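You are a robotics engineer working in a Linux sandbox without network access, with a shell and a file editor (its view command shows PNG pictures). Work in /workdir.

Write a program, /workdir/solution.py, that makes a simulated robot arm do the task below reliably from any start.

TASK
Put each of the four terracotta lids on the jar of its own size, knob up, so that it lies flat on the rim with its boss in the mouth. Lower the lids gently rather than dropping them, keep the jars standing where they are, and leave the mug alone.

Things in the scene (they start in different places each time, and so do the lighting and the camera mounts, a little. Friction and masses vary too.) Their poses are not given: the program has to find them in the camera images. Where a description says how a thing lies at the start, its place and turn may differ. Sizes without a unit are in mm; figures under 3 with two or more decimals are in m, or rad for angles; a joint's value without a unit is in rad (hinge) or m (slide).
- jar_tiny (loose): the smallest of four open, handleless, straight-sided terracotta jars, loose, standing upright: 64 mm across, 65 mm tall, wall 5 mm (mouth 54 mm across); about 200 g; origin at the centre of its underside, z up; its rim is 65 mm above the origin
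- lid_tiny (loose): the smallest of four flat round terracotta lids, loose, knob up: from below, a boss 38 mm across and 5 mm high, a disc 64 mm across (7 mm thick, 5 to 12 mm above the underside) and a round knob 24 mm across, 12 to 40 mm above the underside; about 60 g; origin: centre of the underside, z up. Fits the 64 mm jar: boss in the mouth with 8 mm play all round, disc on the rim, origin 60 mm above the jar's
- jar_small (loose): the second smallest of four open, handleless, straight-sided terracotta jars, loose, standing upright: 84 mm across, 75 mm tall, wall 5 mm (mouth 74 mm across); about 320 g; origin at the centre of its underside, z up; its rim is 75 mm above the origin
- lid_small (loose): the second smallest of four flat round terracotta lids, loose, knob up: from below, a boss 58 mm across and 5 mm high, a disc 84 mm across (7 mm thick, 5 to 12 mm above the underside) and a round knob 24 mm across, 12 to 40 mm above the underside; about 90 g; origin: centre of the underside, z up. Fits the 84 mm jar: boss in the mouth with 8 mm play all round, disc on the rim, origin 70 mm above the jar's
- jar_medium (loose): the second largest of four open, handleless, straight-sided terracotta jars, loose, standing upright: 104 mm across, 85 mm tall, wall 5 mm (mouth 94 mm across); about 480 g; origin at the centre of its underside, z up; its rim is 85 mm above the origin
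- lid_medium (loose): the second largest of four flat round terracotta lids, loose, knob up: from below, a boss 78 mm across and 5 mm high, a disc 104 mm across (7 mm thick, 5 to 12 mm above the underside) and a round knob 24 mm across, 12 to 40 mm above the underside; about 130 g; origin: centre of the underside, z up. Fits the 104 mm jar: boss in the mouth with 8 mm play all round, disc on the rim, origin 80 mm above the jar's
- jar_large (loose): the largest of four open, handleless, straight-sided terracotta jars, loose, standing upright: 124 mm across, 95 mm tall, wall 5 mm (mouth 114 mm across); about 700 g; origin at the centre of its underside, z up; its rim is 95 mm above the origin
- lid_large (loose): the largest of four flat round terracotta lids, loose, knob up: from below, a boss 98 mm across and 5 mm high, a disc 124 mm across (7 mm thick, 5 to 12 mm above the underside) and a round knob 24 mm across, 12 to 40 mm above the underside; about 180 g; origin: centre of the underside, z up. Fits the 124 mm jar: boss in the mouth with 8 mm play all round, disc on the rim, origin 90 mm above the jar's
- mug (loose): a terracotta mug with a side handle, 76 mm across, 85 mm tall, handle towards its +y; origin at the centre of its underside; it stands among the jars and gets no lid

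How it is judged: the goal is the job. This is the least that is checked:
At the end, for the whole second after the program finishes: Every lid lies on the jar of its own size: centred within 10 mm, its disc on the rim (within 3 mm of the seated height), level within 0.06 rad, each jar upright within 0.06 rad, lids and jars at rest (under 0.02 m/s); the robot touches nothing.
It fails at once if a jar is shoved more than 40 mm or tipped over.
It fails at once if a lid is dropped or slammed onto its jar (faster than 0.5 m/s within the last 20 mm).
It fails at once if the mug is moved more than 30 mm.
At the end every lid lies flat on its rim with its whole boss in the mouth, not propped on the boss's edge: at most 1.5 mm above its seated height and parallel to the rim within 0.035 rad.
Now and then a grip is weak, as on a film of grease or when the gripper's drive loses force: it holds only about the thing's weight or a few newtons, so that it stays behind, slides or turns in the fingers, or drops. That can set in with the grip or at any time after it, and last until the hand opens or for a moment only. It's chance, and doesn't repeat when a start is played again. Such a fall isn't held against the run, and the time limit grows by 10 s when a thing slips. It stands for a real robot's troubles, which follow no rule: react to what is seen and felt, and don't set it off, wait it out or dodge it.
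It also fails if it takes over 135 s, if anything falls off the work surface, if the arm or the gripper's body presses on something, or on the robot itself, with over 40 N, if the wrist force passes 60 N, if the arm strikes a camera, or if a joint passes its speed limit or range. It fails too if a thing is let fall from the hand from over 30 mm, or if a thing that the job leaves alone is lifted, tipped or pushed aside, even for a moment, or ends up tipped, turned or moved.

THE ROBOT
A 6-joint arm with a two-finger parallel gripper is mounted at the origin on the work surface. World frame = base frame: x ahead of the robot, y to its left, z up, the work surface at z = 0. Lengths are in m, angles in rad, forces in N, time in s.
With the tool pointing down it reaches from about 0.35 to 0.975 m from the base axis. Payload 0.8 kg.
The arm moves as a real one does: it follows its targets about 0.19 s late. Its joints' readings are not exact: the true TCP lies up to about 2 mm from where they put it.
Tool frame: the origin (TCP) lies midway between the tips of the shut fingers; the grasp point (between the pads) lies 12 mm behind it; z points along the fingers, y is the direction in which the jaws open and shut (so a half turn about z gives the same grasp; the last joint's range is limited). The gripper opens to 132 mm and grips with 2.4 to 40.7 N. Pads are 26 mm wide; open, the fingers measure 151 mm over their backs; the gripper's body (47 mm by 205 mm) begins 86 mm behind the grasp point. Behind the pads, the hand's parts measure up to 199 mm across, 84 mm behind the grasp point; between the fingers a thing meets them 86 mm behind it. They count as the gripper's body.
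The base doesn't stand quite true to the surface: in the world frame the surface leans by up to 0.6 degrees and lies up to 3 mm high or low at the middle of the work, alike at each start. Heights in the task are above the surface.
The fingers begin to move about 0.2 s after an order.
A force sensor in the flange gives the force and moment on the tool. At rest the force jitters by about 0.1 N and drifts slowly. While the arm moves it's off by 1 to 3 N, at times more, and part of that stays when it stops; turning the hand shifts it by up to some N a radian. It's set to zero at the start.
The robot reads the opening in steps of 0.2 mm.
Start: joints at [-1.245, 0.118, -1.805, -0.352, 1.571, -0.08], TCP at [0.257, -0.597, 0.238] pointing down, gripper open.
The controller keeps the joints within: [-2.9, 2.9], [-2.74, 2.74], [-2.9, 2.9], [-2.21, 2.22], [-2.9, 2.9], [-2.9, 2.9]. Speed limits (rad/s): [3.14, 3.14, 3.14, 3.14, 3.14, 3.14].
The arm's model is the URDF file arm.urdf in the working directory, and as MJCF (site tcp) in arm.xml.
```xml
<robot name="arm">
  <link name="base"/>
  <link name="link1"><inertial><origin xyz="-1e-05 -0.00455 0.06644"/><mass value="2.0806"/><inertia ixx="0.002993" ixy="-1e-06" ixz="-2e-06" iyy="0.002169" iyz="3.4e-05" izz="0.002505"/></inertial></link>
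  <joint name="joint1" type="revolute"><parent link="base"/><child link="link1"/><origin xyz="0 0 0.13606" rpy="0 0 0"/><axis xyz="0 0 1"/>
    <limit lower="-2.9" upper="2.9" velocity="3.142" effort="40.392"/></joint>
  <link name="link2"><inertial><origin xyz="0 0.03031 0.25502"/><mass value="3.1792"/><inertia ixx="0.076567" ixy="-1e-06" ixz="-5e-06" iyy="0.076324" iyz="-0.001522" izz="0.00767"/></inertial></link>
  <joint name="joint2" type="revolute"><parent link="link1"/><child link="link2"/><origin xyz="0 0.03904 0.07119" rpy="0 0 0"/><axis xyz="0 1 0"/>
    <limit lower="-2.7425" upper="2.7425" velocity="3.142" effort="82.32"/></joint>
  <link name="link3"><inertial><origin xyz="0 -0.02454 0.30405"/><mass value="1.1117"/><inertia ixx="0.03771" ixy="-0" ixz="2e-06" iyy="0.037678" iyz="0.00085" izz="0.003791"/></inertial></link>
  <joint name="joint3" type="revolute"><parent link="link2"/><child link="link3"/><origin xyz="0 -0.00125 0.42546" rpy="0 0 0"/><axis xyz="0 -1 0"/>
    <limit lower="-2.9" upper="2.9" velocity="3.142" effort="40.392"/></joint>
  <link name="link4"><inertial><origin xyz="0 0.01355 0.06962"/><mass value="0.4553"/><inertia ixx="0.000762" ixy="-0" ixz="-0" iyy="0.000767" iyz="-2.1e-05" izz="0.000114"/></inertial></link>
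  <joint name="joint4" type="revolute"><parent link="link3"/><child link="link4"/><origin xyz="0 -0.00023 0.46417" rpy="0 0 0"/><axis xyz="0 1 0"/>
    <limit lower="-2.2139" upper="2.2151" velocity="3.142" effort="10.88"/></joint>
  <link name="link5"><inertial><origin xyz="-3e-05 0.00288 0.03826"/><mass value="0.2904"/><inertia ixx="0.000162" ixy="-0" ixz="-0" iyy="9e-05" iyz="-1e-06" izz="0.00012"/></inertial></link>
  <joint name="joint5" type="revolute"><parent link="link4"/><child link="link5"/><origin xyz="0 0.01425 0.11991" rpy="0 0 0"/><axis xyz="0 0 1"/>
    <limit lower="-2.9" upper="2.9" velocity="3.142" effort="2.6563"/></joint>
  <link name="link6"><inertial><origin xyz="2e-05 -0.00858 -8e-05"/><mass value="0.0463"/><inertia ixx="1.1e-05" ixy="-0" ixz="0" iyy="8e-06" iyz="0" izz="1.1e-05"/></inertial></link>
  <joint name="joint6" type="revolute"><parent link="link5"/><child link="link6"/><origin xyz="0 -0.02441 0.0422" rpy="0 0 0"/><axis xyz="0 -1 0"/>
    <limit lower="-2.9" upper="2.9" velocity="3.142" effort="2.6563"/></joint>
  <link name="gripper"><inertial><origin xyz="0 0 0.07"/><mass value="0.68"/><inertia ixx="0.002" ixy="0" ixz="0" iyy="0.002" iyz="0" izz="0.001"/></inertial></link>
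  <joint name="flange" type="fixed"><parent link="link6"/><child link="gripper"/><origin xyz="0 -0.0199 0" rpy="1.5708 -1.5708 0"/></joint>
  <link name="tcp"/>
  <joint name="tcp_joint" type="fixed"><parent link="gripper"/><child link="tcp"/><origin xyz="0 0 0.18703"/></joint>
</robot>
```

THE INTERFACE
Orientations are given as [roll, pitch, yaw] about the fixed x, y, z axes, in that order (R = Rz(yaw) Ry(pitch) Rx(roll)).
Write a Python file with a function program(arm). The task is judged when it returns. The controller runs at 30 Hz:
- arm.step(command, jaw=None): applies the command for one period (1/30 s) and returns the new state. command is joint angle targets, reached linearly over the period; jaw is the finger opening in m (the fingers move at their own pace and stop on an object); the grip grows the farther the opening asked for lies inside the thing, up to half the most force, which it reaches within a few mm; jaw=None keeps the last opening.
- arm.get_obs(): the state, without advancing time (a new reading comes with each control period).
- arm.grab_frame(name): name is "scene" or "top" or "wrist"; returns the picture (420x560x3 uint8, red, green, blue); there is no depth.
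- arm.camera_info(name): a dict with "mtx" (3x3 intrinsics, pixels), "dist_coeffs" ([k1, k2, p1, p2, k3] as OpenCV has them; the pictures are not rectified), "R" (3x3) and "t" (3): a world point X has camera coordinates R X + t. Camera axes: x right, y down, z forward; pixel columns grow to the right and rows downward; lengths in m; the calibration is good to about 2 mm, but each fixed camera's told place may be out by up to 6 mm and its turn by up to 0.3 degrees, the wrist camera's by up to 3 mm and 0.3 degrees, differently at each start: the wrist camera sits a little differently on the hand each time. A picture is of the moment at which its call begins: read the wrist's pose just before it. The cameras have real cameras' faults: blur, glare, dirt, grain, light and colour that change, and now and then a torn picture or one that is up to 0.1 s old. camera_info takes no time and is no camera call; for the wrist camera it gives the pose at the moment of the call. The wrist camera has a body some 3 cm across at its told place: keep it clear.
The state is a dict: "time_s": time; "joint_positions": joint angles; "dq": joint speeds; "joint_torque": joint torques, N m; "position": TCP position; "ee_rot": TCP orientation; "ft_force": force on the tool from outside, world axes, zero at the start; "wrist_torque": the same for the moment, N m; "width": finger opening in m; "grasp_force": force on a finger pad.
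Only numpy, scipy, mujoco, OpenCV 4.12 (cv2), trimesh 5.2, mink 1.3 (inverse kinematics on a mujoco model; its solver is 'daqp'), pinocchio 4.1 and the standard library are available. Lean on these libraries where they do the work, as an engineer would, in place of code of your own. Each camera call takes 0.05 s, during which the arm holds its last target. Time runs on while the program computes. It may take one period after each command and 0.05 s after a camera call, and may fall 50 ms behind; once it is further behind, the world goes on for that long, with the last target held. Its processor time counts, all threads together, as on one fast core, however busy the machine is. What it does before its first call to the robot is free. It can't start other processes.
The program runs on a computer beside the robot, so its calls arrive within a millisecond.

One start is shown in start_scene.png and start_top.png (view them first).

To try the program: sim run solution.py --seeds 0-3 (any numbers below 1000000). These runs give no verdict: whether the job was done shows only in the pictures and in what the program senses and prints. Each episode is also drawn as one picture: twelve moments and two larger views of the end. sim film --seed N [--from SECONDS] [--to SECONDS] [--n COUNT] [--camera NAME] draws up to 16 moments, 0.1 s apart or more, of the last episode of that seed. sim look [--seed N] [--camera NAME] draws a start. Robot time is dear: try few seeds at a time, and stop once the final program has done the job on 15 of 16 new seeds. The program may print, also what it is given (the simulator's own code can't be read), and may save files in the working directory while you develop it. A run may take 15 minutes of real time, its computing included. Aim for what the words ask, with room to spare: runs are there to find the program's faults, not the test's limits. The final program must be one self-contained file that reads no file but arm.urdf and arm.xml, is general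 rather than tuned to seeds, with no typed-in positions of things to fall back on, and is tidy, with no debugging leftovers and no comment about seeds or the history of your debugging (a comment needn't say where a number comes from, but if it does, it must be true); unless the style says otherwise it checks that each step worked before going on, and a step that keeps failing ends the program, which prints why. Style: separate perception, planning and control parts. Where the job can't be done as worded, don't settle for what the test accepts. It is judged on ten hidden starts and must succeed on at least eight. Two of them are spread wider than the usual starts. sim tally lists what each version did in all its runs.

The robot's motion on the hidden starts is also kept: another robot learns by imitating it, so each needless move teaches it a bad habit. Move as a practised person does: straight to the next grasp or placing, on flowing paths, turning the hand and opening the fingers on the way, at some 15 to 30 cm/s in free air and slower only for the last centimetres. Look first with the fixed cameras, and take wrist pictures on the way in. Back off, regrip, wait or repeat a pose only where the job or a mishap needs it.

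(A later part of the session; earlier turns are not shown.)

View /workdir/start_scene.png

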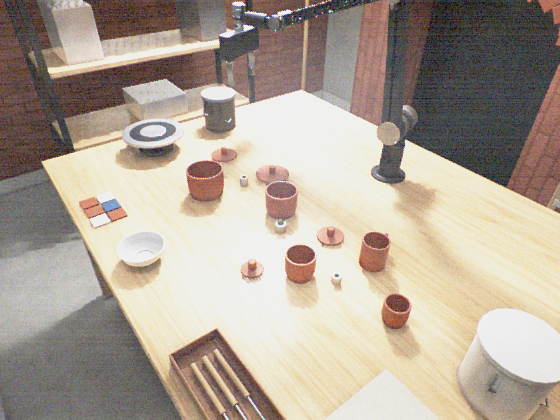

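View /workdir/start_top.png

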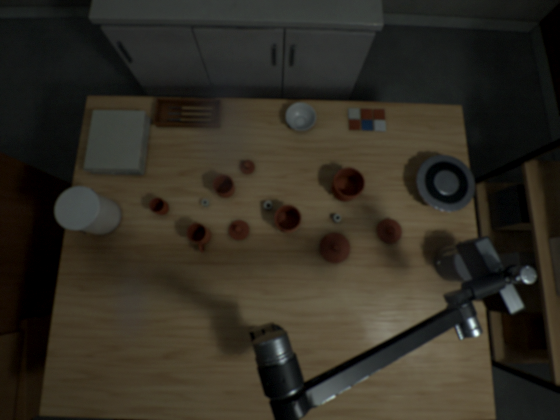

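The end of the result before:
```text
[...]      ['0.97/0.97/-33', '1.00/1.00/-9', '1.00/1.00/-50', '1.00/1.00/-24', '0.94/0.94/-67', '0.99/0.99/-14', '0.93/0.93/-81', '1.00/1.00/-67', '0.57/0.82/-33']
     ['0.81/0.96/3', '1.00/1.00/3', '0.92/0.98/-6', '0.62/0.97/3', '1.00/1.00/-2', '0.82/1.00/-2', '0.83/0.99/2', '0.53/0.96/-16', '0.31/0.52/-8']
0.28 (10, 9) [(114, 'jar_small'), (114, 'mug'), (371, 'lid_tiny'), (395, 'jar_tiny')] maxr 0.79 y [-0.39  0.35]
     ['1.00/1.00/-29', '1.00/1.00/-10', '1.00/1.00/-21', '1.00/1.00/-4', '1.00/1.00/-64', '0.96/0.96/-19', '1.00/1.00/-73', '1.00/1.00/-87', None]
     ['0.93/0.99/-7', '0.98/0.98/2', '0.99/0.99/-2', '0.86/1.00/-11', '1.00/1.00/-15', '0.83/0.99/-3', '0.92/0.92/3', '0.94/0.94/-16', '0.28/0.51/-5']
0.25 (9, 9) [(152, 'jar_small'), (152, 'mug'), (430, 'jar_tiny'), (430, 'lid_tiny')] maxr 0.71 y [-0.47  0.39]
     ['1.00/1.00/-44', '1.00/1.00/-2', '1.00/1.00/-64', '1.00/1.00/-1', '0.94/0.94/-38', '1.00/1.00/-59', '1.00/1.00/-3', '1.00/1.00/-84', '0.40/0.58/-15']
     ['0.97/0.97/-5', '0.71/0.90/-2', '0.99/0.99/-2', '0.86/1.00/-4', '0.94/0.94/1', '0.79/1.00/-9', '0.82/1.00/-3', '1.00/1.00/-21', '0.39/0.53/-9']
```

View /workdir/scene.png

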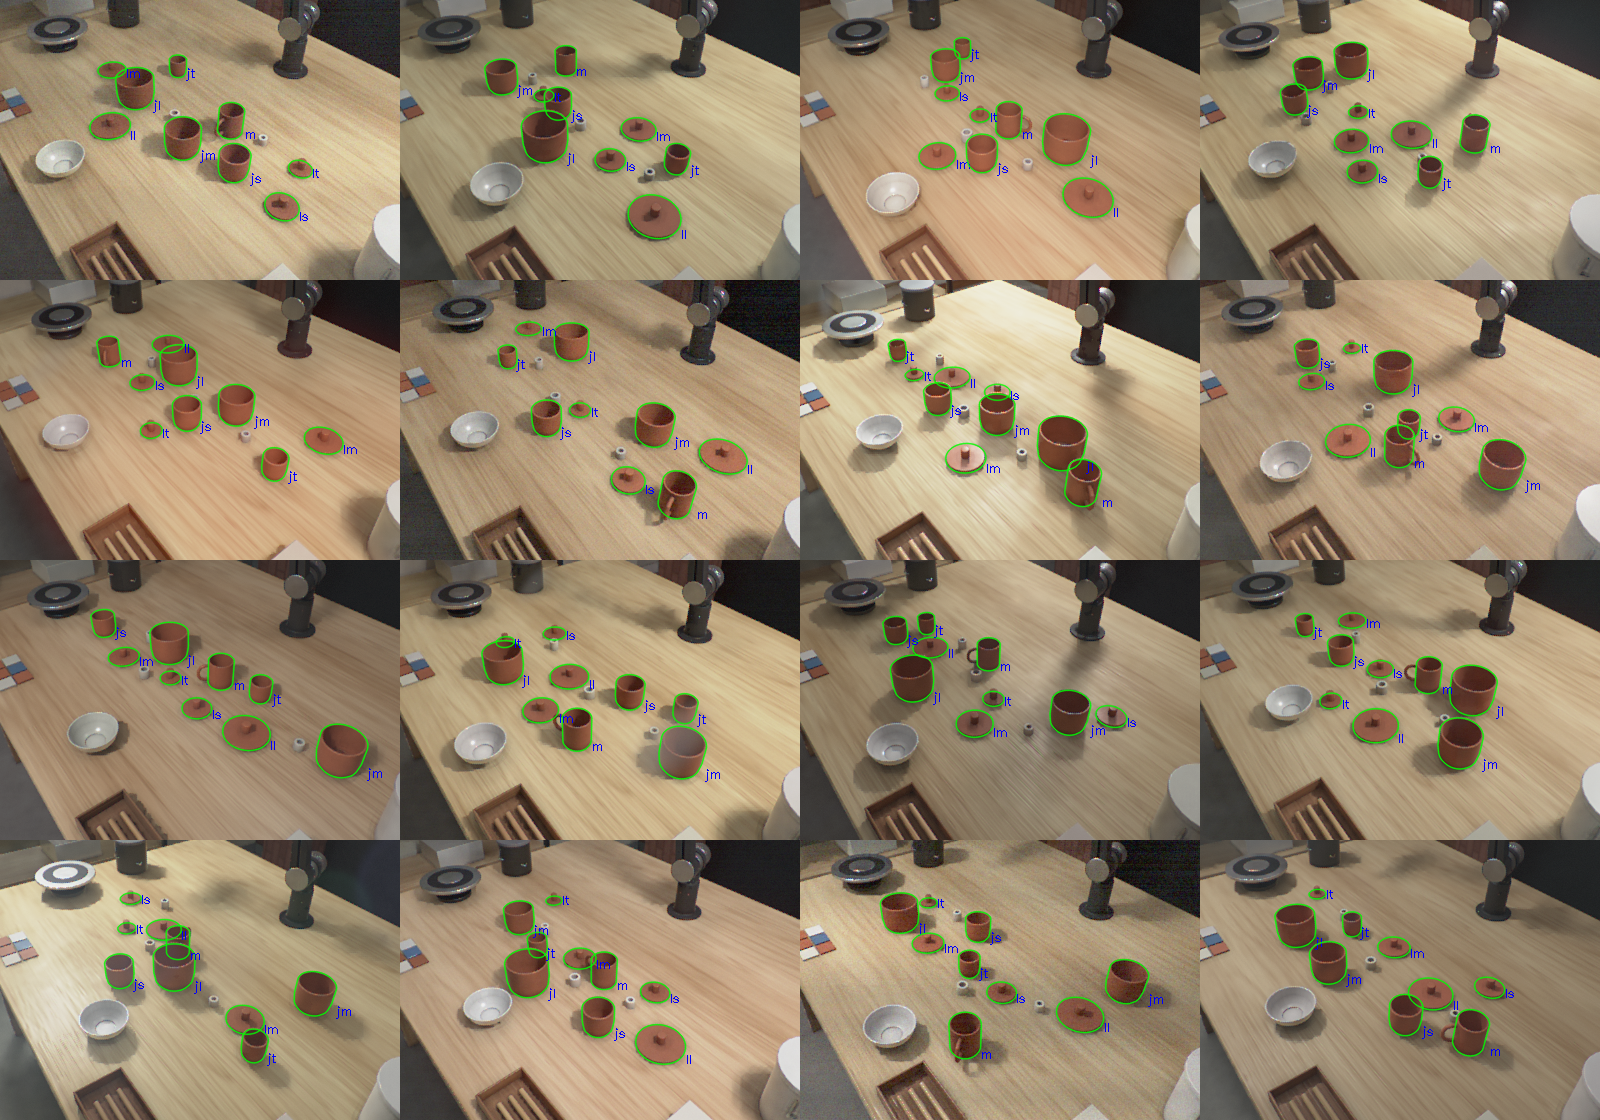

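```bash
cd /workdir; cat > src/rec.py <<'E'


class Rec:
    def __init__(s, arm): s.a=arm; s.log=[]; s.frames=[]
    def step(s,c,jaw=None):
        o=s.a.step(c,jaw); s.log.append((np.array(c),jaw,o)); return o
    def get_obs(s): return s.a.get_obs()
    def camera_info(s,n): return s.a.camera_info(n)
    def grab_frame(s,n):
        o=s.a.get_obs(); i=s.a.camera_info(n); f=s.a.grab_frame(n); s.frames.append((n,o,i,f)); return f
_program=program
def program(arm):
    import pickle,time
    r=Rec(arm); name='data/r%d.pkl'%(time.time()*1000)
    try: _program(r)
    finally:
        print(name); pickle.dump((r.log,r.frames),open(name,'wb'))
E
cat > src/p2.py <<'E'
def program(arm):
    V=[View(n,arm.grab_frame(n),arm.camera_info(n)) for n in ('top','scene')]
    f={s.name:(a[0]+a[1])/2 for s,a in identify(*V).items()}
    m=mujoco.MjModel.from_xml_path('arm.xml'); c=mink.Configuration(m); o=arm.get_obs(); c.update(o['joint_positions'])
    task=mink.FrameTask('tcp','site',1.,1.)
    st=[np.r_[o['position'],o['ee_rot'][2]]]
    def cmd(p,jaw=None):
        task.set_target(mink.SE3.from_rotation_and_translation(mink.SO3.from_rpy_radians(np.pi,0,p[3]),p[:3]))
        for _ in range(2): c.integrate_inplace(mink.solve_ik(c,[task],1.,'daqp',1e-6),1.)
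        return arm.step(c.q.copy(),jaw)
    def go(p,T,jaw=None,every=0,hold=15):
        a=st[0]; n=int(T*30)
        for i in range(1,n+1+hold):
            u=min(1,i/n); cmd(a+(p-a)*(3*u*u-2*u**3),jaw)
            if every and i%every==0: arm.grab_frame('wrist')
        st[0]=p; arm.grab_frame('wrist')
    def fix(name):
        o=arm.get_obs(); i=arm.camera_info('wrist'); v=View('wrist',arm.grab_frame('wrist'),i)
        s=[s for s in SHAPES if s.name==name][0]
        R=Rotation.from_euler('xyz',o['ee_rot']).as_matrix()
        r=measure(v,s,f[name],v.draw([p@R.T+o['position'] for p in hand_parts(o['width'])]),0.02)
        print(name,f[name],r.position,r.seen,r.agreement); f[name]=r.position
    J=f['jar_medium']; go(np.r_[J[:2],0.22,0],3,0.056,10); fix('jar_medium')
    L=f['lid_medium']; go(np.r_[L[:2],0.22,0],2); go(np.r_[L[:2],0.08,0],1); fix('lid_medium'); L=f['lid_medium']; J=f['jar_medium']
    go(np.r_[L[:2],L[2]+0.019,0],1); go(st[0],.5,0.0); go(np.r_[L[:2],0.14,0],1,None,10)
    go(np.r_[J[:2],0.14,0],2,None,10); go(np.r_[J[:2],J[2]+0.11,0],1); go(np.r_[J[:2],J[2]+0.096,0],1.5); go(st[0],.5,0.056); go(np.r_[J[:2],0.2,0],1,None,10)
E
cat src/a_head.py src/b_perc.py src/p2.py src/rec.py > dev.py; sim run dev.py --seeds 0
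cat > pl.py <<'E'
import pickle,glob,sys,numpy as np,cv2,mujoco
log,fr=pickle.load(open(sorted(glob.glob('data/r*.pkl'))[-1],'rb'))
m=mujoco.MjModel.from_xml_path('arm.xml'); d=mujoco.MjData(m)
def fk(q): d.qpos[:]=q; mujoco.mj_kinematics(m,d); return d.site_xpos[0].copy()
np.set_printoptions(precision=1,suppress=True,linewidth=200)
for k,(c,j,o) in enumerate(log):
    if k%4==0: print('%.2f'%o['time_s'],fk(c)*1e3,(o['position']-fk(c))*1e3,(o['joint_positions']-c)*1e3,o['ft_force'],j,'%.1f %.1f'%(o['width']*1e3,o['grasp_force']))
W=[f[3][...,::-1] for f in fr if f[0]=='wrist']; W=W[3::2][:16]; W+=[W[0]*0]*(-len(W)%4)
cv2.imwrite('a.png',cv2.resize(np.vstack([np.hstack(W[i:i+4]) for i in range(0,len(W),4)]),None,fx=.8,fy=.8))
E
python3 pl.py
```

View /workdir/a.png

```text
seed 0: ran (23.67 s, 0.38 s of it while the program computed)
  peaks (forces smoothed over 0.04 s; joint_speed as a share of its limit): {'wrist_N': 6.97, 'joint_speed': 0.35}
  printed:
    jar_medium [ 5.79917016e-01  1.06284574e-01 -2.08166817e-17] [5.79835159e-01 1.08290878e-01 5.39949001e-04] 0.8333333333333334 0.8333333333333334
    lid_medium [ 5.43421799e-01 -3.83740814e-01 -5.37764278e-17] [ 0.54444401 -0.38306713 -0.00089356] 0.8555555555555555 1.0
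    data/r1799221309233.pkl
seed 0 drawn, picture: /workdir/pics/film_17_0.png
1 run
0.51 [ 255.9 -593.4  236. ] [-0.1 -0.3  0. ] [ 0.6  6.5 12.9 21.5 -2.5  1. ] [-0.2 -0.4 -0.3] 0.056 132.4 0.0
0.64 [ 258.7 -587.4  235.9] [-2.4 -7.5  3.3] [-6.5 12.8 23.6 16.1 -2.3  3.7] [-0.1  0.5 -0.4] 0.056 132.4 0.0
0.78 [ 264.9 -574.1  235.6] [ -9.  -18.4   6.3] [-22.   22.8  37.3   9.1  -2.9   6.6] [-1.  -0.1  0.4] 0.056 119.6 0.0
0.96 [ 274.1 -554.1  235.1] [ -8.8 -20.6   2. ] [-29.1  31.8  38.2   6.   11.6   8.1] [-0.5 -0.6 -0.5] 0.056 82.9 0.0
1.09 [ 286.1 -528.2  234.5] [-15.  -30.7   1.6] [-41.1  46.2  51.3   4.8  -2.1  10.2] [-0.7 -0.4 -0.2] 0.056 59.3 0.0
1.27 [ 300.5 -497.1  233.8] [-11.4 -27.4   1.3] [-39.3  41.5  43.9   2.7   5.4   7.3] [-1.6  0.3  0.1] 0.056 56.0 0.0
1.41 [ 316.9 -461.6  233. ] [-12.  -36.8   1.8] [-50.9  56.6  57.1  -0.5   5.4   6. ] [-0.9  0.9 -0.7] 0.056 56.0 0.0
1.54 [ 335.1 -422.5  232.1] [-21.  -47.8   1.9] [-74.3  63.2  60.5  -3.9  -7.    1.6] [-2.2  0.1 -0.5] 0.056 56.0 0.0
1.73 [ 354.6 -380.4  231.1] [-17.9 -44.3   2.8] [-78.7  50.7  47.3  -8.5   6.3  -5.5] [-0.8  0.7 -0.7] 0.056 56.0 0.0
1.86 [ 375.1 -336.   230.1] [-24.2 -55.1   3. ] [-103.4   52.3   47.   -10.2   -2.8  -14.8] [-1.  -1.2 -0.6] 0.056 56.0 0.0
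2.04 [ 396.3 -290.2  229.1] [-17.5 -43.4   2.9] [-90.4  30.5  27.9  -8.    7.1 -18.3] [-1.   0.7 -0.7] 0.056 56.0 0.0
2.17 [ 417.9 -243.7  228. ] [-22.8 -53.9   3.3] [-111.6   24.1   23.1   -7.    -8.   -32.8] [-3.7 -0.9 -0.3] 0.056 56.0 0.0
2.31 [ 439.4 -197.1  226.9] [-29.3 -65.    3.3] [-137.2    9.3   12.1   -3.1  -18.2  -36.3] [-4.6 -1.7  1. ] 0.056 56.0 0.0
2.49 [ 460.6 -151.3  225.9] [-17.4 -42.2   3.1] [-105.6  -10.6   -2.9    2.3   22.9  -38.7] [-2.7  2.4 -1. ] 0.056 56.0 0.0
2.62 [ 481.1 -107.   224.9] [-25.7 -57.1   3.9] [-130.8  -31.3  -16.7    7.9    3.8  -36. ] [-3.4 -1.7  0.1] 0.056 56.0 0.0
2.81 [500.6 -64.9 223.9] [-23.3 -37.5  -3. ] [-82.4 -38.5 -34.1  10.4  -7.3 -23.8] [-3.5 -1.3 -1.3] 0.056 56.0 0.0
2.94 [518.8 -25.7 223. ] [-26.5 -45.8  -1.6] [-97.8 -54.6 -46.1  11.9  -2.8 -29.3] [-3.4 -0.5 -0.1] 0.056 56.0 0.0
3.08 [535.2   9.7 222.2] [-26.8 -48.6  -1.7] [-100.   -62.   -54.2   11.8    1.2  -24. ] [-4.3 -0.3  0.6] 0.056 56.0 0.0
3.26 [549.6  40.8 221.5] [-21.1 -26.4  -1.7] [-58.  -54.  -49.9   7.9  16.2 -14.9] [-3.9  1.3  0.1] 0.056 56.0 0.0
3.39 [561.6  66.7 220.9] [-21.3 -33.4  -1.8] [-63.8 -56.5 -53.9   6.8   7.  -11.9] [-5.5 -1.5  0.1] 0.056 56.0 0.0
3.58 [570.8  86.7 220.4] [-15.  -21.   -1.8] [-35.2 -39.4 -40.    3.4  -1.9  -7.2] [-4.6 -2.3 -0.6] 0.056 56.0 0.0
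3.71 [577.  100.  220.1] [-12.6 -12.   -0.8] [-22.1 -33.2 -33.1   2.1   7.2  -4.4] [-5.1 -1.7 -0.3] 0.056 56.0 0.0
3.84 [579.8 106.  220. ] [ -6.6 -10.   -0.1] [-19.1 -19.6 -19.3   0.9   7.3  -2.1] [-4.9 -1.3  0. ] 0.056 56.0 0.0
4.03 [579.9 106.3 220. ] [-1.8 -0.4 -0.3] [-3.  -4.  -4.5  0.3  6.6 -1. ] [-5.2 -0.8 -0.2] 0.056 56.0 0.0
4.16 [579.9 106.3 220. ] [-0.9  1.8 -0.3] [ 1.7 -1.  -1.4  0.1  4.1 -0.6] [-4.7 -2.8 -0.5] 0.056 56.0 0.0
4.34 [579.9 106.3 220. ] [-0.1 -0.2 -0.1] [-0.3 -0.1 -0.3  0.1 -0.1 -0.3] [-5.  -1.9 -0.8] 0.056 56.0 0.0
4.47 [579.9 106.3 220. ] [-0.1 -0.1 -0.1] [-0.2 -0.  -0.1  0.1  0.2  0. ] [-4.9 -1.7 -0.9] 0.056 56.0 0.0
4.71 [579.5 100.  220. ] [ 0.5  6.2 -0. ] [10.4  3.7  3.6 -0.1  0.4 10.5] [-5.2 -2.  -0.5] None 56.0 0.0
4.84 [578.1  82.5 220. ] [ 2.  23.5  0. ] [35.7 13.2 13.  -0.3 10.4 30.8] [-5.3 -0.3 -0.2] None 56.0 0.0
4.97 [576.1  55.3 220. ] [ 5.9 33.6  2. ] [56.  20.3 23.1 -0.9  3.4 52.2] [-5.  -1.7 -0.5] None 56.0 0.0
5.11 [573.5  20.3 220. ] [ 6.3 42.9  2. ] [74.1 19.2 21.9 -0.7  1.5 72. ] [-6.2 -1.5 -1.3] None 56.0 0.0
5.24 [570.5 -20.8 220. ] [ 7.4 51.4  2.2] [89.8 14.8 17.8 -1.4  1.8 88.5] [-4.5 -2.2 -0.2] None 56.0 0.0
5.38 [567.1 -66.2 220. ] [ 8.2 57.7  2.3] [101.4   6.5   9.8  -1.2   1.7 100.6] [-5.1 -0.9 -0.2] None 56.0 0.0
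5.51 [ 563.5 -114.3  220. ] [ 8.8 61.7  2.5] [107.9  -5.1  -1.1  -1.    1.6 107.4] [-5.2 -2.4  0.1] None 56.0 0.0
5.64 [ 559.8 -163.2  220. ] [ 6.6 64.1  2.1] [108.9 -23.5 -19.6  -0.9   0.7 108.7] [-6.  -1.7  0.2] None 56.0 0.0
5.78 [ 556.3 -211.3  220. ] [ 3.6 65.  -1.4] [104.6 -36.6 -38.5   0.5   0.8 104.8] [-5.1 -2.5 -0.5] None 56.0 0.0
5.91 [ 552.9 -256.7  220. ] [ 3.7 62.4 -0.4] [ 95.9 -46.2 -47.9  -1.1   0.4  96.3] [-4.5 -2.3  0.3] None 56.0 0.0
6.04 [ 549.8 -297.8  220. ] [ 2.8 56.9 -0.5] [ 83.7 -51.  -54.7  -3.1  -3.9  84.5] [-4.3 -2.1  0.3] None 56.0 0.0
6.17 [ 547.2 -332.8  220. ] [ 1.5 48.  -0.1] [ 68.1 -50.8 -56.   -6.4  -8.8  70.2] [-5.6 -2.   1.2] None 56.0 0.0
6.31 [ 545.2 -359.9  220. ] [-1.  35.9  0.1] [ 47.2 -45.5 -51.5  -8.   -9.   54.4] [-6.  -2.4 -0.3] None 56.0 0.0
6.44 [ 543.9 -377.5  220. ] [-5.1 20.1 -0.1] [ 24.2 -34.7 -40.3  -6.9 -14.2  37.1] [-6.2 -2.7 -0.9] None 56.0 0.0
6.58 [ 543.4 -383.7  220. ] [-1.7 11.5  0.1] [ 11.1 -18.3 -21.4  -4.    2.1  18.4] [-5.4 -1.7 -0.3] None 56.0 0.0
6.71 [ 543.4 -383.7  220. ] [-1.7  2.1  0. ] [ 1.6 -5.9 -7.  -1.6 -2.4  5.7] [-4.5 -1.4 -0.2] None 56.0 0.0
6.84 [ 543.4 -383.7  220. ] [-0.1  1.4 -0.1] [ 1.4 -1.8 -2.3 -0.6  0.4  1.5] [-5.5 -1.5 -0.6] None 56.0 0.0
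6.97 [ 543.4 -383.7  220. ] [ 0.4  1.  -0. ] [ 1.4 -0.6 -0.8 -0.2  0.2  0.3] [-5.6 -1.3 -0.3] None 56.0 0.0
7.16 [ 543.4 -383.7  219.5] [0.5 0.9 0.4] [ 1.4 -0.6  0.4  0.9  0.3  0. ] [-5.6 -1.2 -0.2] None 56.0 0.0
7.29 [ 543.4 -383.7  209.6] [0.7 0.8 9.9] [ 1.5 -8.8 12.9 22.1  0.2 -0. ] [-5.8 -1.4 -0.5] None 56.0 0.0
7.42 [ 543.4 -383.7  189.8] [ 4.1 -1.8 27.4] [  1.8 -21.5  35.   45.4   0.3  -0. ] [-5.4 -1.7  0.4] None 56.0 0.0
7.56 [ 543.4 -383.7  163.9] [ 3.5 -1.1 35.1] [  2.  -33.7  41.   67.    0.2   0. ] [-4.7 -1.3  0.1] None 56.0 0.0
7.69 [ 543.4 -383.7  136.1] [ 3.2 -0.4 37.8] [  2.5 -42.   39.9  77.6   0.3  -0. ] [-5.5 -1.5  0.6] None 56.0 0.0
7.83 [ 543.4 -383.7  110.2] [ 3.4 -0.1 37. ] [  3.1 -45.5  35.2  77.2   0.3  -0. ] [-5.  -1.4 -0.3] None 56.0 0.0
7.96 [ 543.4 -383.7   90.4] [ 3.4  0.2 30.7] [  3.3 -40.5  26.8  65.1   0.4  -0. ] [-5.5 -1.8 -0.1] None 56.0 0.0
8.09 [ 543.4 -383.7   80.5] [ 3.   0.3 19.3] [  3.2 -25.6  17.2  41.8   0.3   0. ] [-5.2 -1.3  0.2] None 56.0 0.0
8.22 [ 543.4 -383.7   80. ] [2.  0.6 6.6] [ 2.5 -8.   7.3 15.1  0.4 -0. ] [-5.5 -1.7  0.3] None 56.0 0.0
8.36 [ 543.4 -383.7   80. ] [1.5 0.  2.6] [ 1.4 -2.2  3.5  3.9  0.3  0. ] [-5.2 -2.6  0.4] None 56.0 0.0
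8.49 [ 543.4 -383.7   80. ] [ 0.9 -0.2  1.4] [ 0.5 -0.9  1.8  1.   0.2 -0. ] [-4.9 -2.   0.3] None 56.0 0.0
8.62 [ 543.4 -383.7   80. ] [ 0.4 -0.2  0.8] [ 0.1 -0.5  0.9  0.2  0.3 -0. ] [-4.9 -2.2  0. ] None 56.0 0.0
8.86 [ 543.5 -383.7   77. ] [ 0.1 -0.2  3.1] [-0.2 -4.7  1.8  5.7  0.3 -0.1] [-5.  -1.9  0. ] None 56.0 0.0
8.99 [ 543.6 -383.6   69.1] [ 0.2 -0.4  8.6] [ -0.4 -13.5   4.6  16.7   0.3  -0.3] [-5.2 -2.4  0.9] None 56.0 0.0
9.12 [ 543.8 -383.5   58.2] [-0.  -0.3 12.7] [ -0.4 -21.    6.1  26.4   0.3  -0.6] [-5.  -2.   0.7] None 56.0 0.0
9.26 [ 544.  -383.4   46. ] [-0.2 -0.2 15. ] [ -0.5 -25.7   6.2  31.9  -0.   -1. ] [-5.  -2.   0.7] None 56.0 0.0
9.39 [ 544.2 -383.2   34.2] [-0.3 -0.2 15.1] [ -0.6 -26.8   5.3  32.6  -0.   -1.3] [-5.7 -1.9  0.2] None 56.0 0.0
9.53 [ 544.3 -383.1   24.5] [-0.5 -0.3 13.1] [ -0.8 -23.8   3.9  28.5   0.   -0.8] [-4.9 -1.9 -0.3] None 56.0 0.0
9.66 [ 544.4 -383.1   18.9] [-0.6 -0.4  8.8] [ -1.  -16.5   2.2  19.6  -0.   -0.5] [-4.8 -2.8  0.3] None 56.0 0.0
9.79 [ 544.4 -383.1   18.1] [-0.6 -0.4  3.1] [-1.  -6.1  0.7  7.8  0.  -0.2] [-5.3 -1.9 -0.1] None 56.0 0.0
9.93 [ 544.4 -383.1   18.1] [-0.3 -0.6  1. ] [-1.  -1.7  0.4  2.   0.  -0.1] [-4.8 -2.1  0.5] None 56.0 0.0
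10.06 [ 544.4 -383.1   18.1] [-0.2 -0.7  0.6] [-1.  -0.7  0.4  0.4 -0.  -0. ] [-5.  -1.9  0.6] None 56.0 0.0
10.19 [ 544.4 -383.1   18.1] [-0.1 -0.8  0.4] [-1.  -0.3  0.5 -0.  -0.  -0. ] [-4.9 -1.9  0.7] None 56.0 0.0
10.38 [ 544.4 -383.1   18.1] [-0.1 -0.7  0.3] [-1.  -0.1  0.5 -0.1 -0.  -0. ] [-5.  -2.2  0.7] 0.0 56.0 0.0
10.51 [ 544.4 -383.1   18.1] [-0.1 -0.7  0.3] [-1.  -0.1  0.5 -0.1  0.  -0. ] [-5.  -2.   0.6] 0.0 53.7 0.0
10.64 [ 544.4 -383.1   18.1] [-0.6 -0.3 -0.2] [-0.8 -0.  -0.4  0.1 -0.4 -0. ] [-4.9 -2.6  0.3] 0.0 30.3 0.0
10.78 [ 544.4 -383.1   18.1] [-0.1  0.6 -0.4] [ 0.3 -0.  -0.7  0.1  0.7  0.8] [-5.2 -2.1  0.2] 0.0 23.5 20.3
10.91 [ 544.4 -383.1   18.1] [-0.1  0.6 -0.3] [ 0.4 -0.  -0.8  0.   0.5  0.8] [-4.9 -2.1  0.3] 0.0 23.5 20.3
11.04 [ 544.4 -383.1   18.1] [-0.1  0.6 -0.3] [ 0.4 -0.  -0.8  0.   0.4  0.8] [-5.2 -2.   0.2] 0.0 23.5 20.3
11.18 [ 544.4 -383.1   18.1] [-0.1  0.6 -0.3] [ 0.4 -0.  -0.7  0.   0.4  0.8] [-5.4 -2.2  0. ] 0.0 23.5 20.3
11.36 [ 544.4 -383.1   18.5] [-0.1  0.6 -0.7] [ 0.4  0.7 -0.8 -0.7  0.3  0.8] [-5.4 -2.   0.1] None 23.5 20.3
11.49 [ 544.4 -383.1   27.1] [-0.1  0.6 -9.4] [  0.4  16.5  -3.  -18.8   0.4   0.8] [-5.4 -2.1  0.2] None 23.5 20.3
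11.62 [ 544.4 -383.1   44.4] [ -3.1   2.9 -26. ] [  0.4  40.9 -10.  -37.2  -0.1   5. ] [-5.5 -2.1 -1.4] None 23.5 20.3
11.81 [ 544.4 -383.1   66.9] [ -3.2   3.  -28.9] [  0.6  43.2 -16.6 -49.3  -0.6   2.4] [-5.  -2.3 -1.4] None 23.5 20.4
11.94 [ 544.4 -383.1   91.2] [ -3.8   3.3 -35.4] [  0.6  50.1 -23.6 -61.6  -0.8   1.6] [-4.3 -2.  -2.4] None 23.5 20.3
12.12 [ 544.4 -383.1  113.7] [ -1.7   1.7 -24.7] [  0.6  33.4 -19.7 -48.5  -1.    1.6] [-4.5 -2.3 -1.5] None 23.5 20.3
12.26 [ 544.4 -383.1  131. ] [ -1.6   2.  -25. ] [  1.2  31.6 -21.4 -47.2  -1.2   1. ] [-5.6 -0.7 -1.9] None 23.5 20.3
12.39 [ 544.4 -383.1  139.6] [ -0.2   1.3 -15.9] [  1.7  20.1 -14.3 -32.5  -1.1   0.5] [-5.8 -1.6 -2.1] None 23.5 20.3
12.57 [ 544.4 -383.1  140. ] [ 1.1  1.4 -2.6] [ 2.8  3.5 -2.7 -7.1 -0.5  0.2] [-4.8 -1.4 -1.2] None 23.5 20.4
12.71 [ 544.4 -383.1  140. ] [ 0.8  2.6 -1.9] [ 3.9  1.4 -2.1 -1.2 -0.3  0.1] [-4.9 -1.9 -1.6] None 23.5 20.3
12.89 [ 544.4 -383.1  140. ] [ 1.7  3.  -0.8] [ 3.1  0.6 -0.8 -0.1  5.6  0.1] [-5.  -2.1 -1.5] None 23.5 20.3
13.03 [ 544.4 -383.1  140. ] [ 0.9  1.6 -0.5] [ 1.5  0.3 -0.4  0.1  3.4  0. ] [-4.7 -2.5 -1.4] None 23.5 20.3
13.21 [ 544.9 -376.8  140. ] [-1.1 -6.6 -0.1] [-7.4  6.5  8.2  2.1 -4.  -7.7] [-4.7 -2.  -1.4] None 23.5 20.3
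13.34 [ 546.2 -359.2  140. ] [ -2.  -24.1   3.4] [-29.   19.4  31.1   7.   -4.3 -23.1] [-5.3 -2.1 -1.7] None 23.5 20.3
13.53 [ 548.1 -332.   140. ] [ -3.2 -32.3   3.7] [-44.9  24.5  37.8   8.6   5.5 -32.2] [-5.8 -1.1 -1.9] None 23.5 20.3
13.66 [ 550.7 -296.9  140. ] [ -2.9 -42.1   1.6] [-54.7  37.1  48.1   8.9  -7.2 -53.2] [-5.8 -3.3 -1.3] None 23.5 20.4
13.79 [ 553.6 -255.7  140. ] [ -3.7 -52.3   1.2] [-74.8  42.2  52.1   8.6  -0.8 -70.7] [-5.8 -3.6 -0.5] None 23.5 20.3
13.97 [ 556.9 -210.1  140. ] [ -0.1 -45.7   1.5] [-69.6  35.6  43.5   5.9   5.6 -75.7] [-6.2 -2.3  1.1] None 23.5 20.3
14.11 [ 560.4 -161.9  140. ] [ -1.3 -55.7   1.6] [-87.7  34.2  41.1   4.9   0.7 -94.1] [-4.9 -2.1 -0.5] None 23.5 20.3
14.29 [ 563.9 -112.9  140. ] [ -1.5 -47.7   1.7] [-78.8  18.9  23.8   2.9  -0.5 -82.5] [-4.8 -1.7 -1. ] None 23.5 20.3
14.43 [567.4 -64.7 140. ] [ -1.4 -53.1   1.8] [ -91.7   12.4   16.8    1.8    2.8 -100.2] [-5.8 -2.4 -1.9] None 23.5 20.3
14.56 [570.7 -19.1 140. ] [ -2.3 -57.1   1.8] [ -98.     2.3    6.     1.2   -3.3 -103.8] [-4.8 -2.9 -1.7] None 23.5 20.4
14.74 [573.6  22.1 140. ] [ -1.6 -39.7   1.9] [-74.1  -8.2  -5.    0.4  10.9 -84.7] [-4.7 -2.3 -1.6] None 23.5 20.3
14.88 [576.2  57.2 140. ] [ -4.  -43.7   1.9] [-82.  -19.5 -17.1  -0.4  13.7 -82. ] [-4.8 -2.3 -2.1] None 23.5 20.3
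15.06 [578.1  84.4 140. ] [ -7.  -25.3  -0.4] [-48.3 -22.2 -24.6  -1.   11.9 -52. ] [-5.6 -1.4 -0.8] None 23.5 20.3
15.19 [579.4 102.  140. ] [ -6.5 -16.8   0.3] [-32.8 -21.5 -23.1  -2.3  12.  -44.3] [-4.  -0.8 -0.7] None 23.5 20.3
15.32 [579.8 108.3 140. ] [ -3.  -10.4   0.8] [-20.  -12.8 -13.1  -2.8   6.7 -23.6] [-5.9 -1.7 -1.8] None 23.5 20.3
15.51 [579.8 108.3 140. ] [-1.2 -1.1  0. ] [-1.3 -3.1 -3.5 -0.8 -0.8 -4.7] [-5.3 -2.  -1.3] None 23.5 20.3
15.64 [579.8 108.3 140. ] [-0.  -2.5 -0.1] [-2.6 -0.8 -1.2 -0.5 -3.9 -1.3] [-4.  -2.1 -1.6] None 23.5 20.3
15.82 [579.8 108.3 140. ] [ 0.1 -1.1 -0.2] [-1.8  0.  -0.3 -0.2 -0.2 -0.2] [-4.7 -1.7 -1.6] None 23.5 20.3
16.01 [579.8 108.3 139.9] [ 0.1 -0.6  0. ] [-0.9 -0.1  0.   0.2 -0.2 -0. ] [-4.9 -1.5 -1.3] None 23.5 20.3
16.14 [579.8 108.3 137.8] [ 0.1 -0.3  2.1] [-0.4 -3.1  2.   5.2 -0.2 -0. ] [-4.9 -1.6 -1.4] None 23.5 20.3
16.27 [579.8 108.3 133.6] [0.1 0.1 4.8] [-0.  -6.7  5.7 13.7  0.2 -0. ] [-5.  -1.9 -1.1] None 23.5 20.3
16.41 [579.8 108.3 128.2] [2.4 0.3 9.1] [ 0.1 -9.8 11.1 16.5  0.3 -0. ] [-5.6 -2.1 -0.9] None 23.5 20.3
16.54 [579.8 108.3 122.3] [ 4.1  0.5 11.8] [  0.1 -11.5  14.7  18.    0.3  -0. ] [-4.9 -1.7 -0.9] None 23.5 20.3
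16.68 [579.8 108.3 116.9] [2.2 0.3 9.5] [  0.1 -11.4  11.   18.8   0.3  -0. ] [-5.3 -1.5 -0.8] None 23.5 20.3
16.81 [579.8 108.3 112.7] [1.  0.2 6.9] [ 0.1 -9.5  7.1 15.2  0.3  0. ] [-4.9 -1.7 -1.2] None 23.5 20.3
16.94 [579.8 108.3 110.6] [0.4 0.1 4. ] [ 0.1 -5.9  3.9  9.5  0.2 -0. ] [-4.9 -2.5 -1.5] None 23.5 20.3
17.07 [579.8 108.3 110.5] [0.1 0.1 1.3] [ 0.1 -1.9  1.3  3.3  0.2 -0. ] [-4.8 -1.8 -0.5] None 23.5 20.3
17.21 [579.8 108.3 110.5] [0.2 0.1 0.5] [ 0.1 -0.6  0.6  0.7  0.3 -0. ] [-4.9 -1.8 -0.9] None 23.5 20.3
17.34 [579.8 108.3 110.5] [0.1 0.1 0.3] [ 0.1 -0.2  0.3  0.1  0.3 -0. ] [-4.9 -2.  -0.8] None 23.5 20.3
17.48 [579.8 108.3 110.5] [0.1 0.1 0.1] [ 0.1 -0.1  0.1 -0.   0.3 -0. ] [-5.  -2.  -0.9] None 23.5 20.3
17.66 [579.8 108.3 110.2] [0.  0.1 0.4] [ 0.1 -0.5  0.3  0.7  0.3  0. ] [-5.3 -2.2 -1.1] None 23.5 20.3
17.79 [579.8 108.3 109.4] [0.  0.1 0.9] [ 0.1 -1.5  0.7  2.1  0.2 -0. ] [-5.3 -2.1 -1. ] None 23.5 20.3
17.93 [579.8 108.3 108.1] [0.  0.1 1.5] [ 0.1 -2.4  1.2  3.5  0.2 -0. ] [-5.1 -1.8 -1.1] None 23.5 20.3
18.06 [579.8 108.3 106.5] [0.  0.1 1.9] [ 0.1 -3.2  1.5  4.7  0.3 -0. ] [-4.8 -1.9 -0.8] None 23.5 20.3
18.19 [579.8 108.3 104.7] [-0.   0.1  2.2] [ 0.1 -3.8  1.7  5.5  0.3 -0. ] [-5.2 -2.2 -1.1] None 23.5 20.3
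18.32 [579.8 108.3 102.8] [-0.   0.   2.4] [ 0.1 -4.   1.8  5.8 -0.1 -0. ] [-4.8 -2.4 -0.8] None 23.5 20.3
18.46 [579.8 108.3 101. ] [-0.   0.   2.4] [ 0.1 -4.1  1.8  5.9 -0.1 -0. ] [-5.  -2.4 -0.7] None 23.5 20.3
18.59 [579.8 108.3  99.4] [-0.   0.   2.2] [ 0.1 -3.8  1.6  5.5 -0.1 -0. ] [-5.1 -1.9 -0.4] None 23.5 20.3
18.73 [579.8 108.3  98. ] [0.1 0.1 2. ] [ 0.1 -3.4  1.4  4.5  0.1 -0.7] [-6.  -2.1 -0.1] None 23.5 20.4
18.86 [579.8 108.3  97. ] [1.1 0.3 2.9] [ 0.1 -3.4  2.5  2.3  0.4 -3.1] [-6.  -1.8  1.5] None 23.5 20.4
18.99 [579.8 108.3  96.6] [1.9 0.4 3.4] [ 0.1 -3.1  3.1  0.3  0.6 -1.9] [-6.9 -2.7  3.5] None 23.5 20.3
19.12 [579.8 108.3  96.5] [2.2 0.4 3.4] [ 0.3 -2.5  3.1 -1.6  0.3 -1.1] [-7.6 -2.8  5.9] None 23.5 20.3
19.26 [579.8 108.3  96.5] [2.4 0.5 3.4] [ 0.3 -2.3  3.1 -2.3  0.1 -1. ] [-7.8 -2.5  6. ] None 23.5 20.3
19.39 [579.8 108.3  96.5] [2.4 0.5 3.4] [ 0.4 -2.3  3.1 -2.4  0.1 -0.9] [-7.8 -2.4  6.1] None 23.5 20.3
19.52 [579.8 108.3  96.5] [2.4 0.5 3.4] [ 0.4 -2.3  3.1 -2.4  0.1 -0.9] [-7.7 -2.7  6. ] None 23.5 20.3
19.71 [579.8 108.3  96.5] [2.4 0.5 3.3] [ 0.4 -2.3  3.1 -2.4  0.1 -0.9] [-8.  -2.5  6.2] 0.056 23.5 20.3
19.84 [579.8 108.3  96.5] [0.6 0.4 0.7] [ 0.4 -0.3  0.9 -0.4  0.7 -1. ] [-5.2 -2.1 -0.8] 0.056 30.5 0.0
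19.98 [579.8 108.3  96.5] [ 0.1 -0.7 -0.4] [-0.6  0.7 -0.5 -1.5 -1.6 11.5] [-4.4 -2.4  0.4] 0.056 52.4 0.0
20.11 [579.8 108.3  96.5] [-0.5 -1.6 -1.3] [-0.9  1.2 -1.7 -1.4 -4.5  5.8] [-4.1 -2.2  0.3] 0.056 55.7 0.0
20.24 [579.8 108.3  96.5] [-1.3 -1.4 -1.9] [-0.9  1.1 -2.5 -0.1 -3.2  6.7] [-5.5 -2.  -0.4] 0.056 56.0 0.0
20.38 [579.8 108.3  96.5] [-0.8 -1.2 -1.5] [-0.8  1.1 -1.8 -0.4 -2.6  6.7] [-4.9 -2.3 -0.3] 0.056 56.0 0.0
20.51 [579.8 108.3  96.5] [-0.6 -1.  -1.2] [-0.8  1.  -1.5 -0.7 -2.2  6.6] [-4.6 -2.1 -0.4] 0.056 56.0 0.0
20.69 [579.8 108.3  97.9] [-0.7 -1.  -2.7] [-0.8  3.3 -2.6 -3.9 -1.9  6.6] [-4.3 -1.8 -0.3] None 56.0 0.0
20.82 [579.8 108.3 107.3] [ -1.5  -1.  -12.8] [ -0.8  19.7  -9.9 -24.4  -1.8   6.4] [-5.2 -2.1  0.9] None 56.0 0.4
20.96 [579.8 108.3 123.4] [ -6.1  -1.5 -27.3] [ -1.   36.7 -24.  -42.   -1.5   3.9] [-4.6 -2.  -1. ] None 56.0 0.0
21.14 [579.8 108.3 143.1] [ -2.4  -0.8 -25.5] [ -0.9  36.  -23.8 -52.5  -0.2   1.8] [-4.8 -1.1 -0.2] None 56.0 0.0
21.27 [579.8 108.3 163.6] [ -1.6  -0.7 -28.1] [ -0.9  38.  -28.4 -61.4  -0.2   1.4] [-4.9 -1.1 -0.6] None 56.0 0.0
21.46 [579.8 108.3 181.9] [ -0.1  -0.5 -19.6] [ -0.7  24.9 -22.3 -47.2  -0.2   1.3] [-5.5 -1.5 -0.6] None 56.0 0.0
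21.59 [579.8 108.3 195. ] [ -1.1  -0.5 -19.3] [ -0.3  21.9 -23.  -41.8  -0.9   0.7] [-5.1 -1.7 -1.2] None 56.0 0.0
21.73 [579.8 108.3 200. ] [ 0.1  0.  -9.9] [  0.2  11.5 -12.4 -24.7  -0.3   0.4] [-5.  -1.8  0.1] None 56.0 0.0
21.91 [579.8 108.3 200. ] [-0.1  0.1 -1.9] [ 0.2  1.9 -2.5 -4.5 -0.2  0.2] [-4.9 -2.1  0.2] None 56.0 0.0
22.04 [579.8 108.3 200. ] [-0.5  0.1 -1.2] [ 0.2  0.8 -1.5 -0.9 -0.1  0.1] [-5.2 -1.8 -0.3] None 56.0 0.0
22.23 [579.8 108.3 200. ] [-0.3  0.1 -0.5] [ 0.2  0.4 -0.6 -0.  -0.   0.1] [-5.1 -1.8 -0.6] None 56.0 0.0
```

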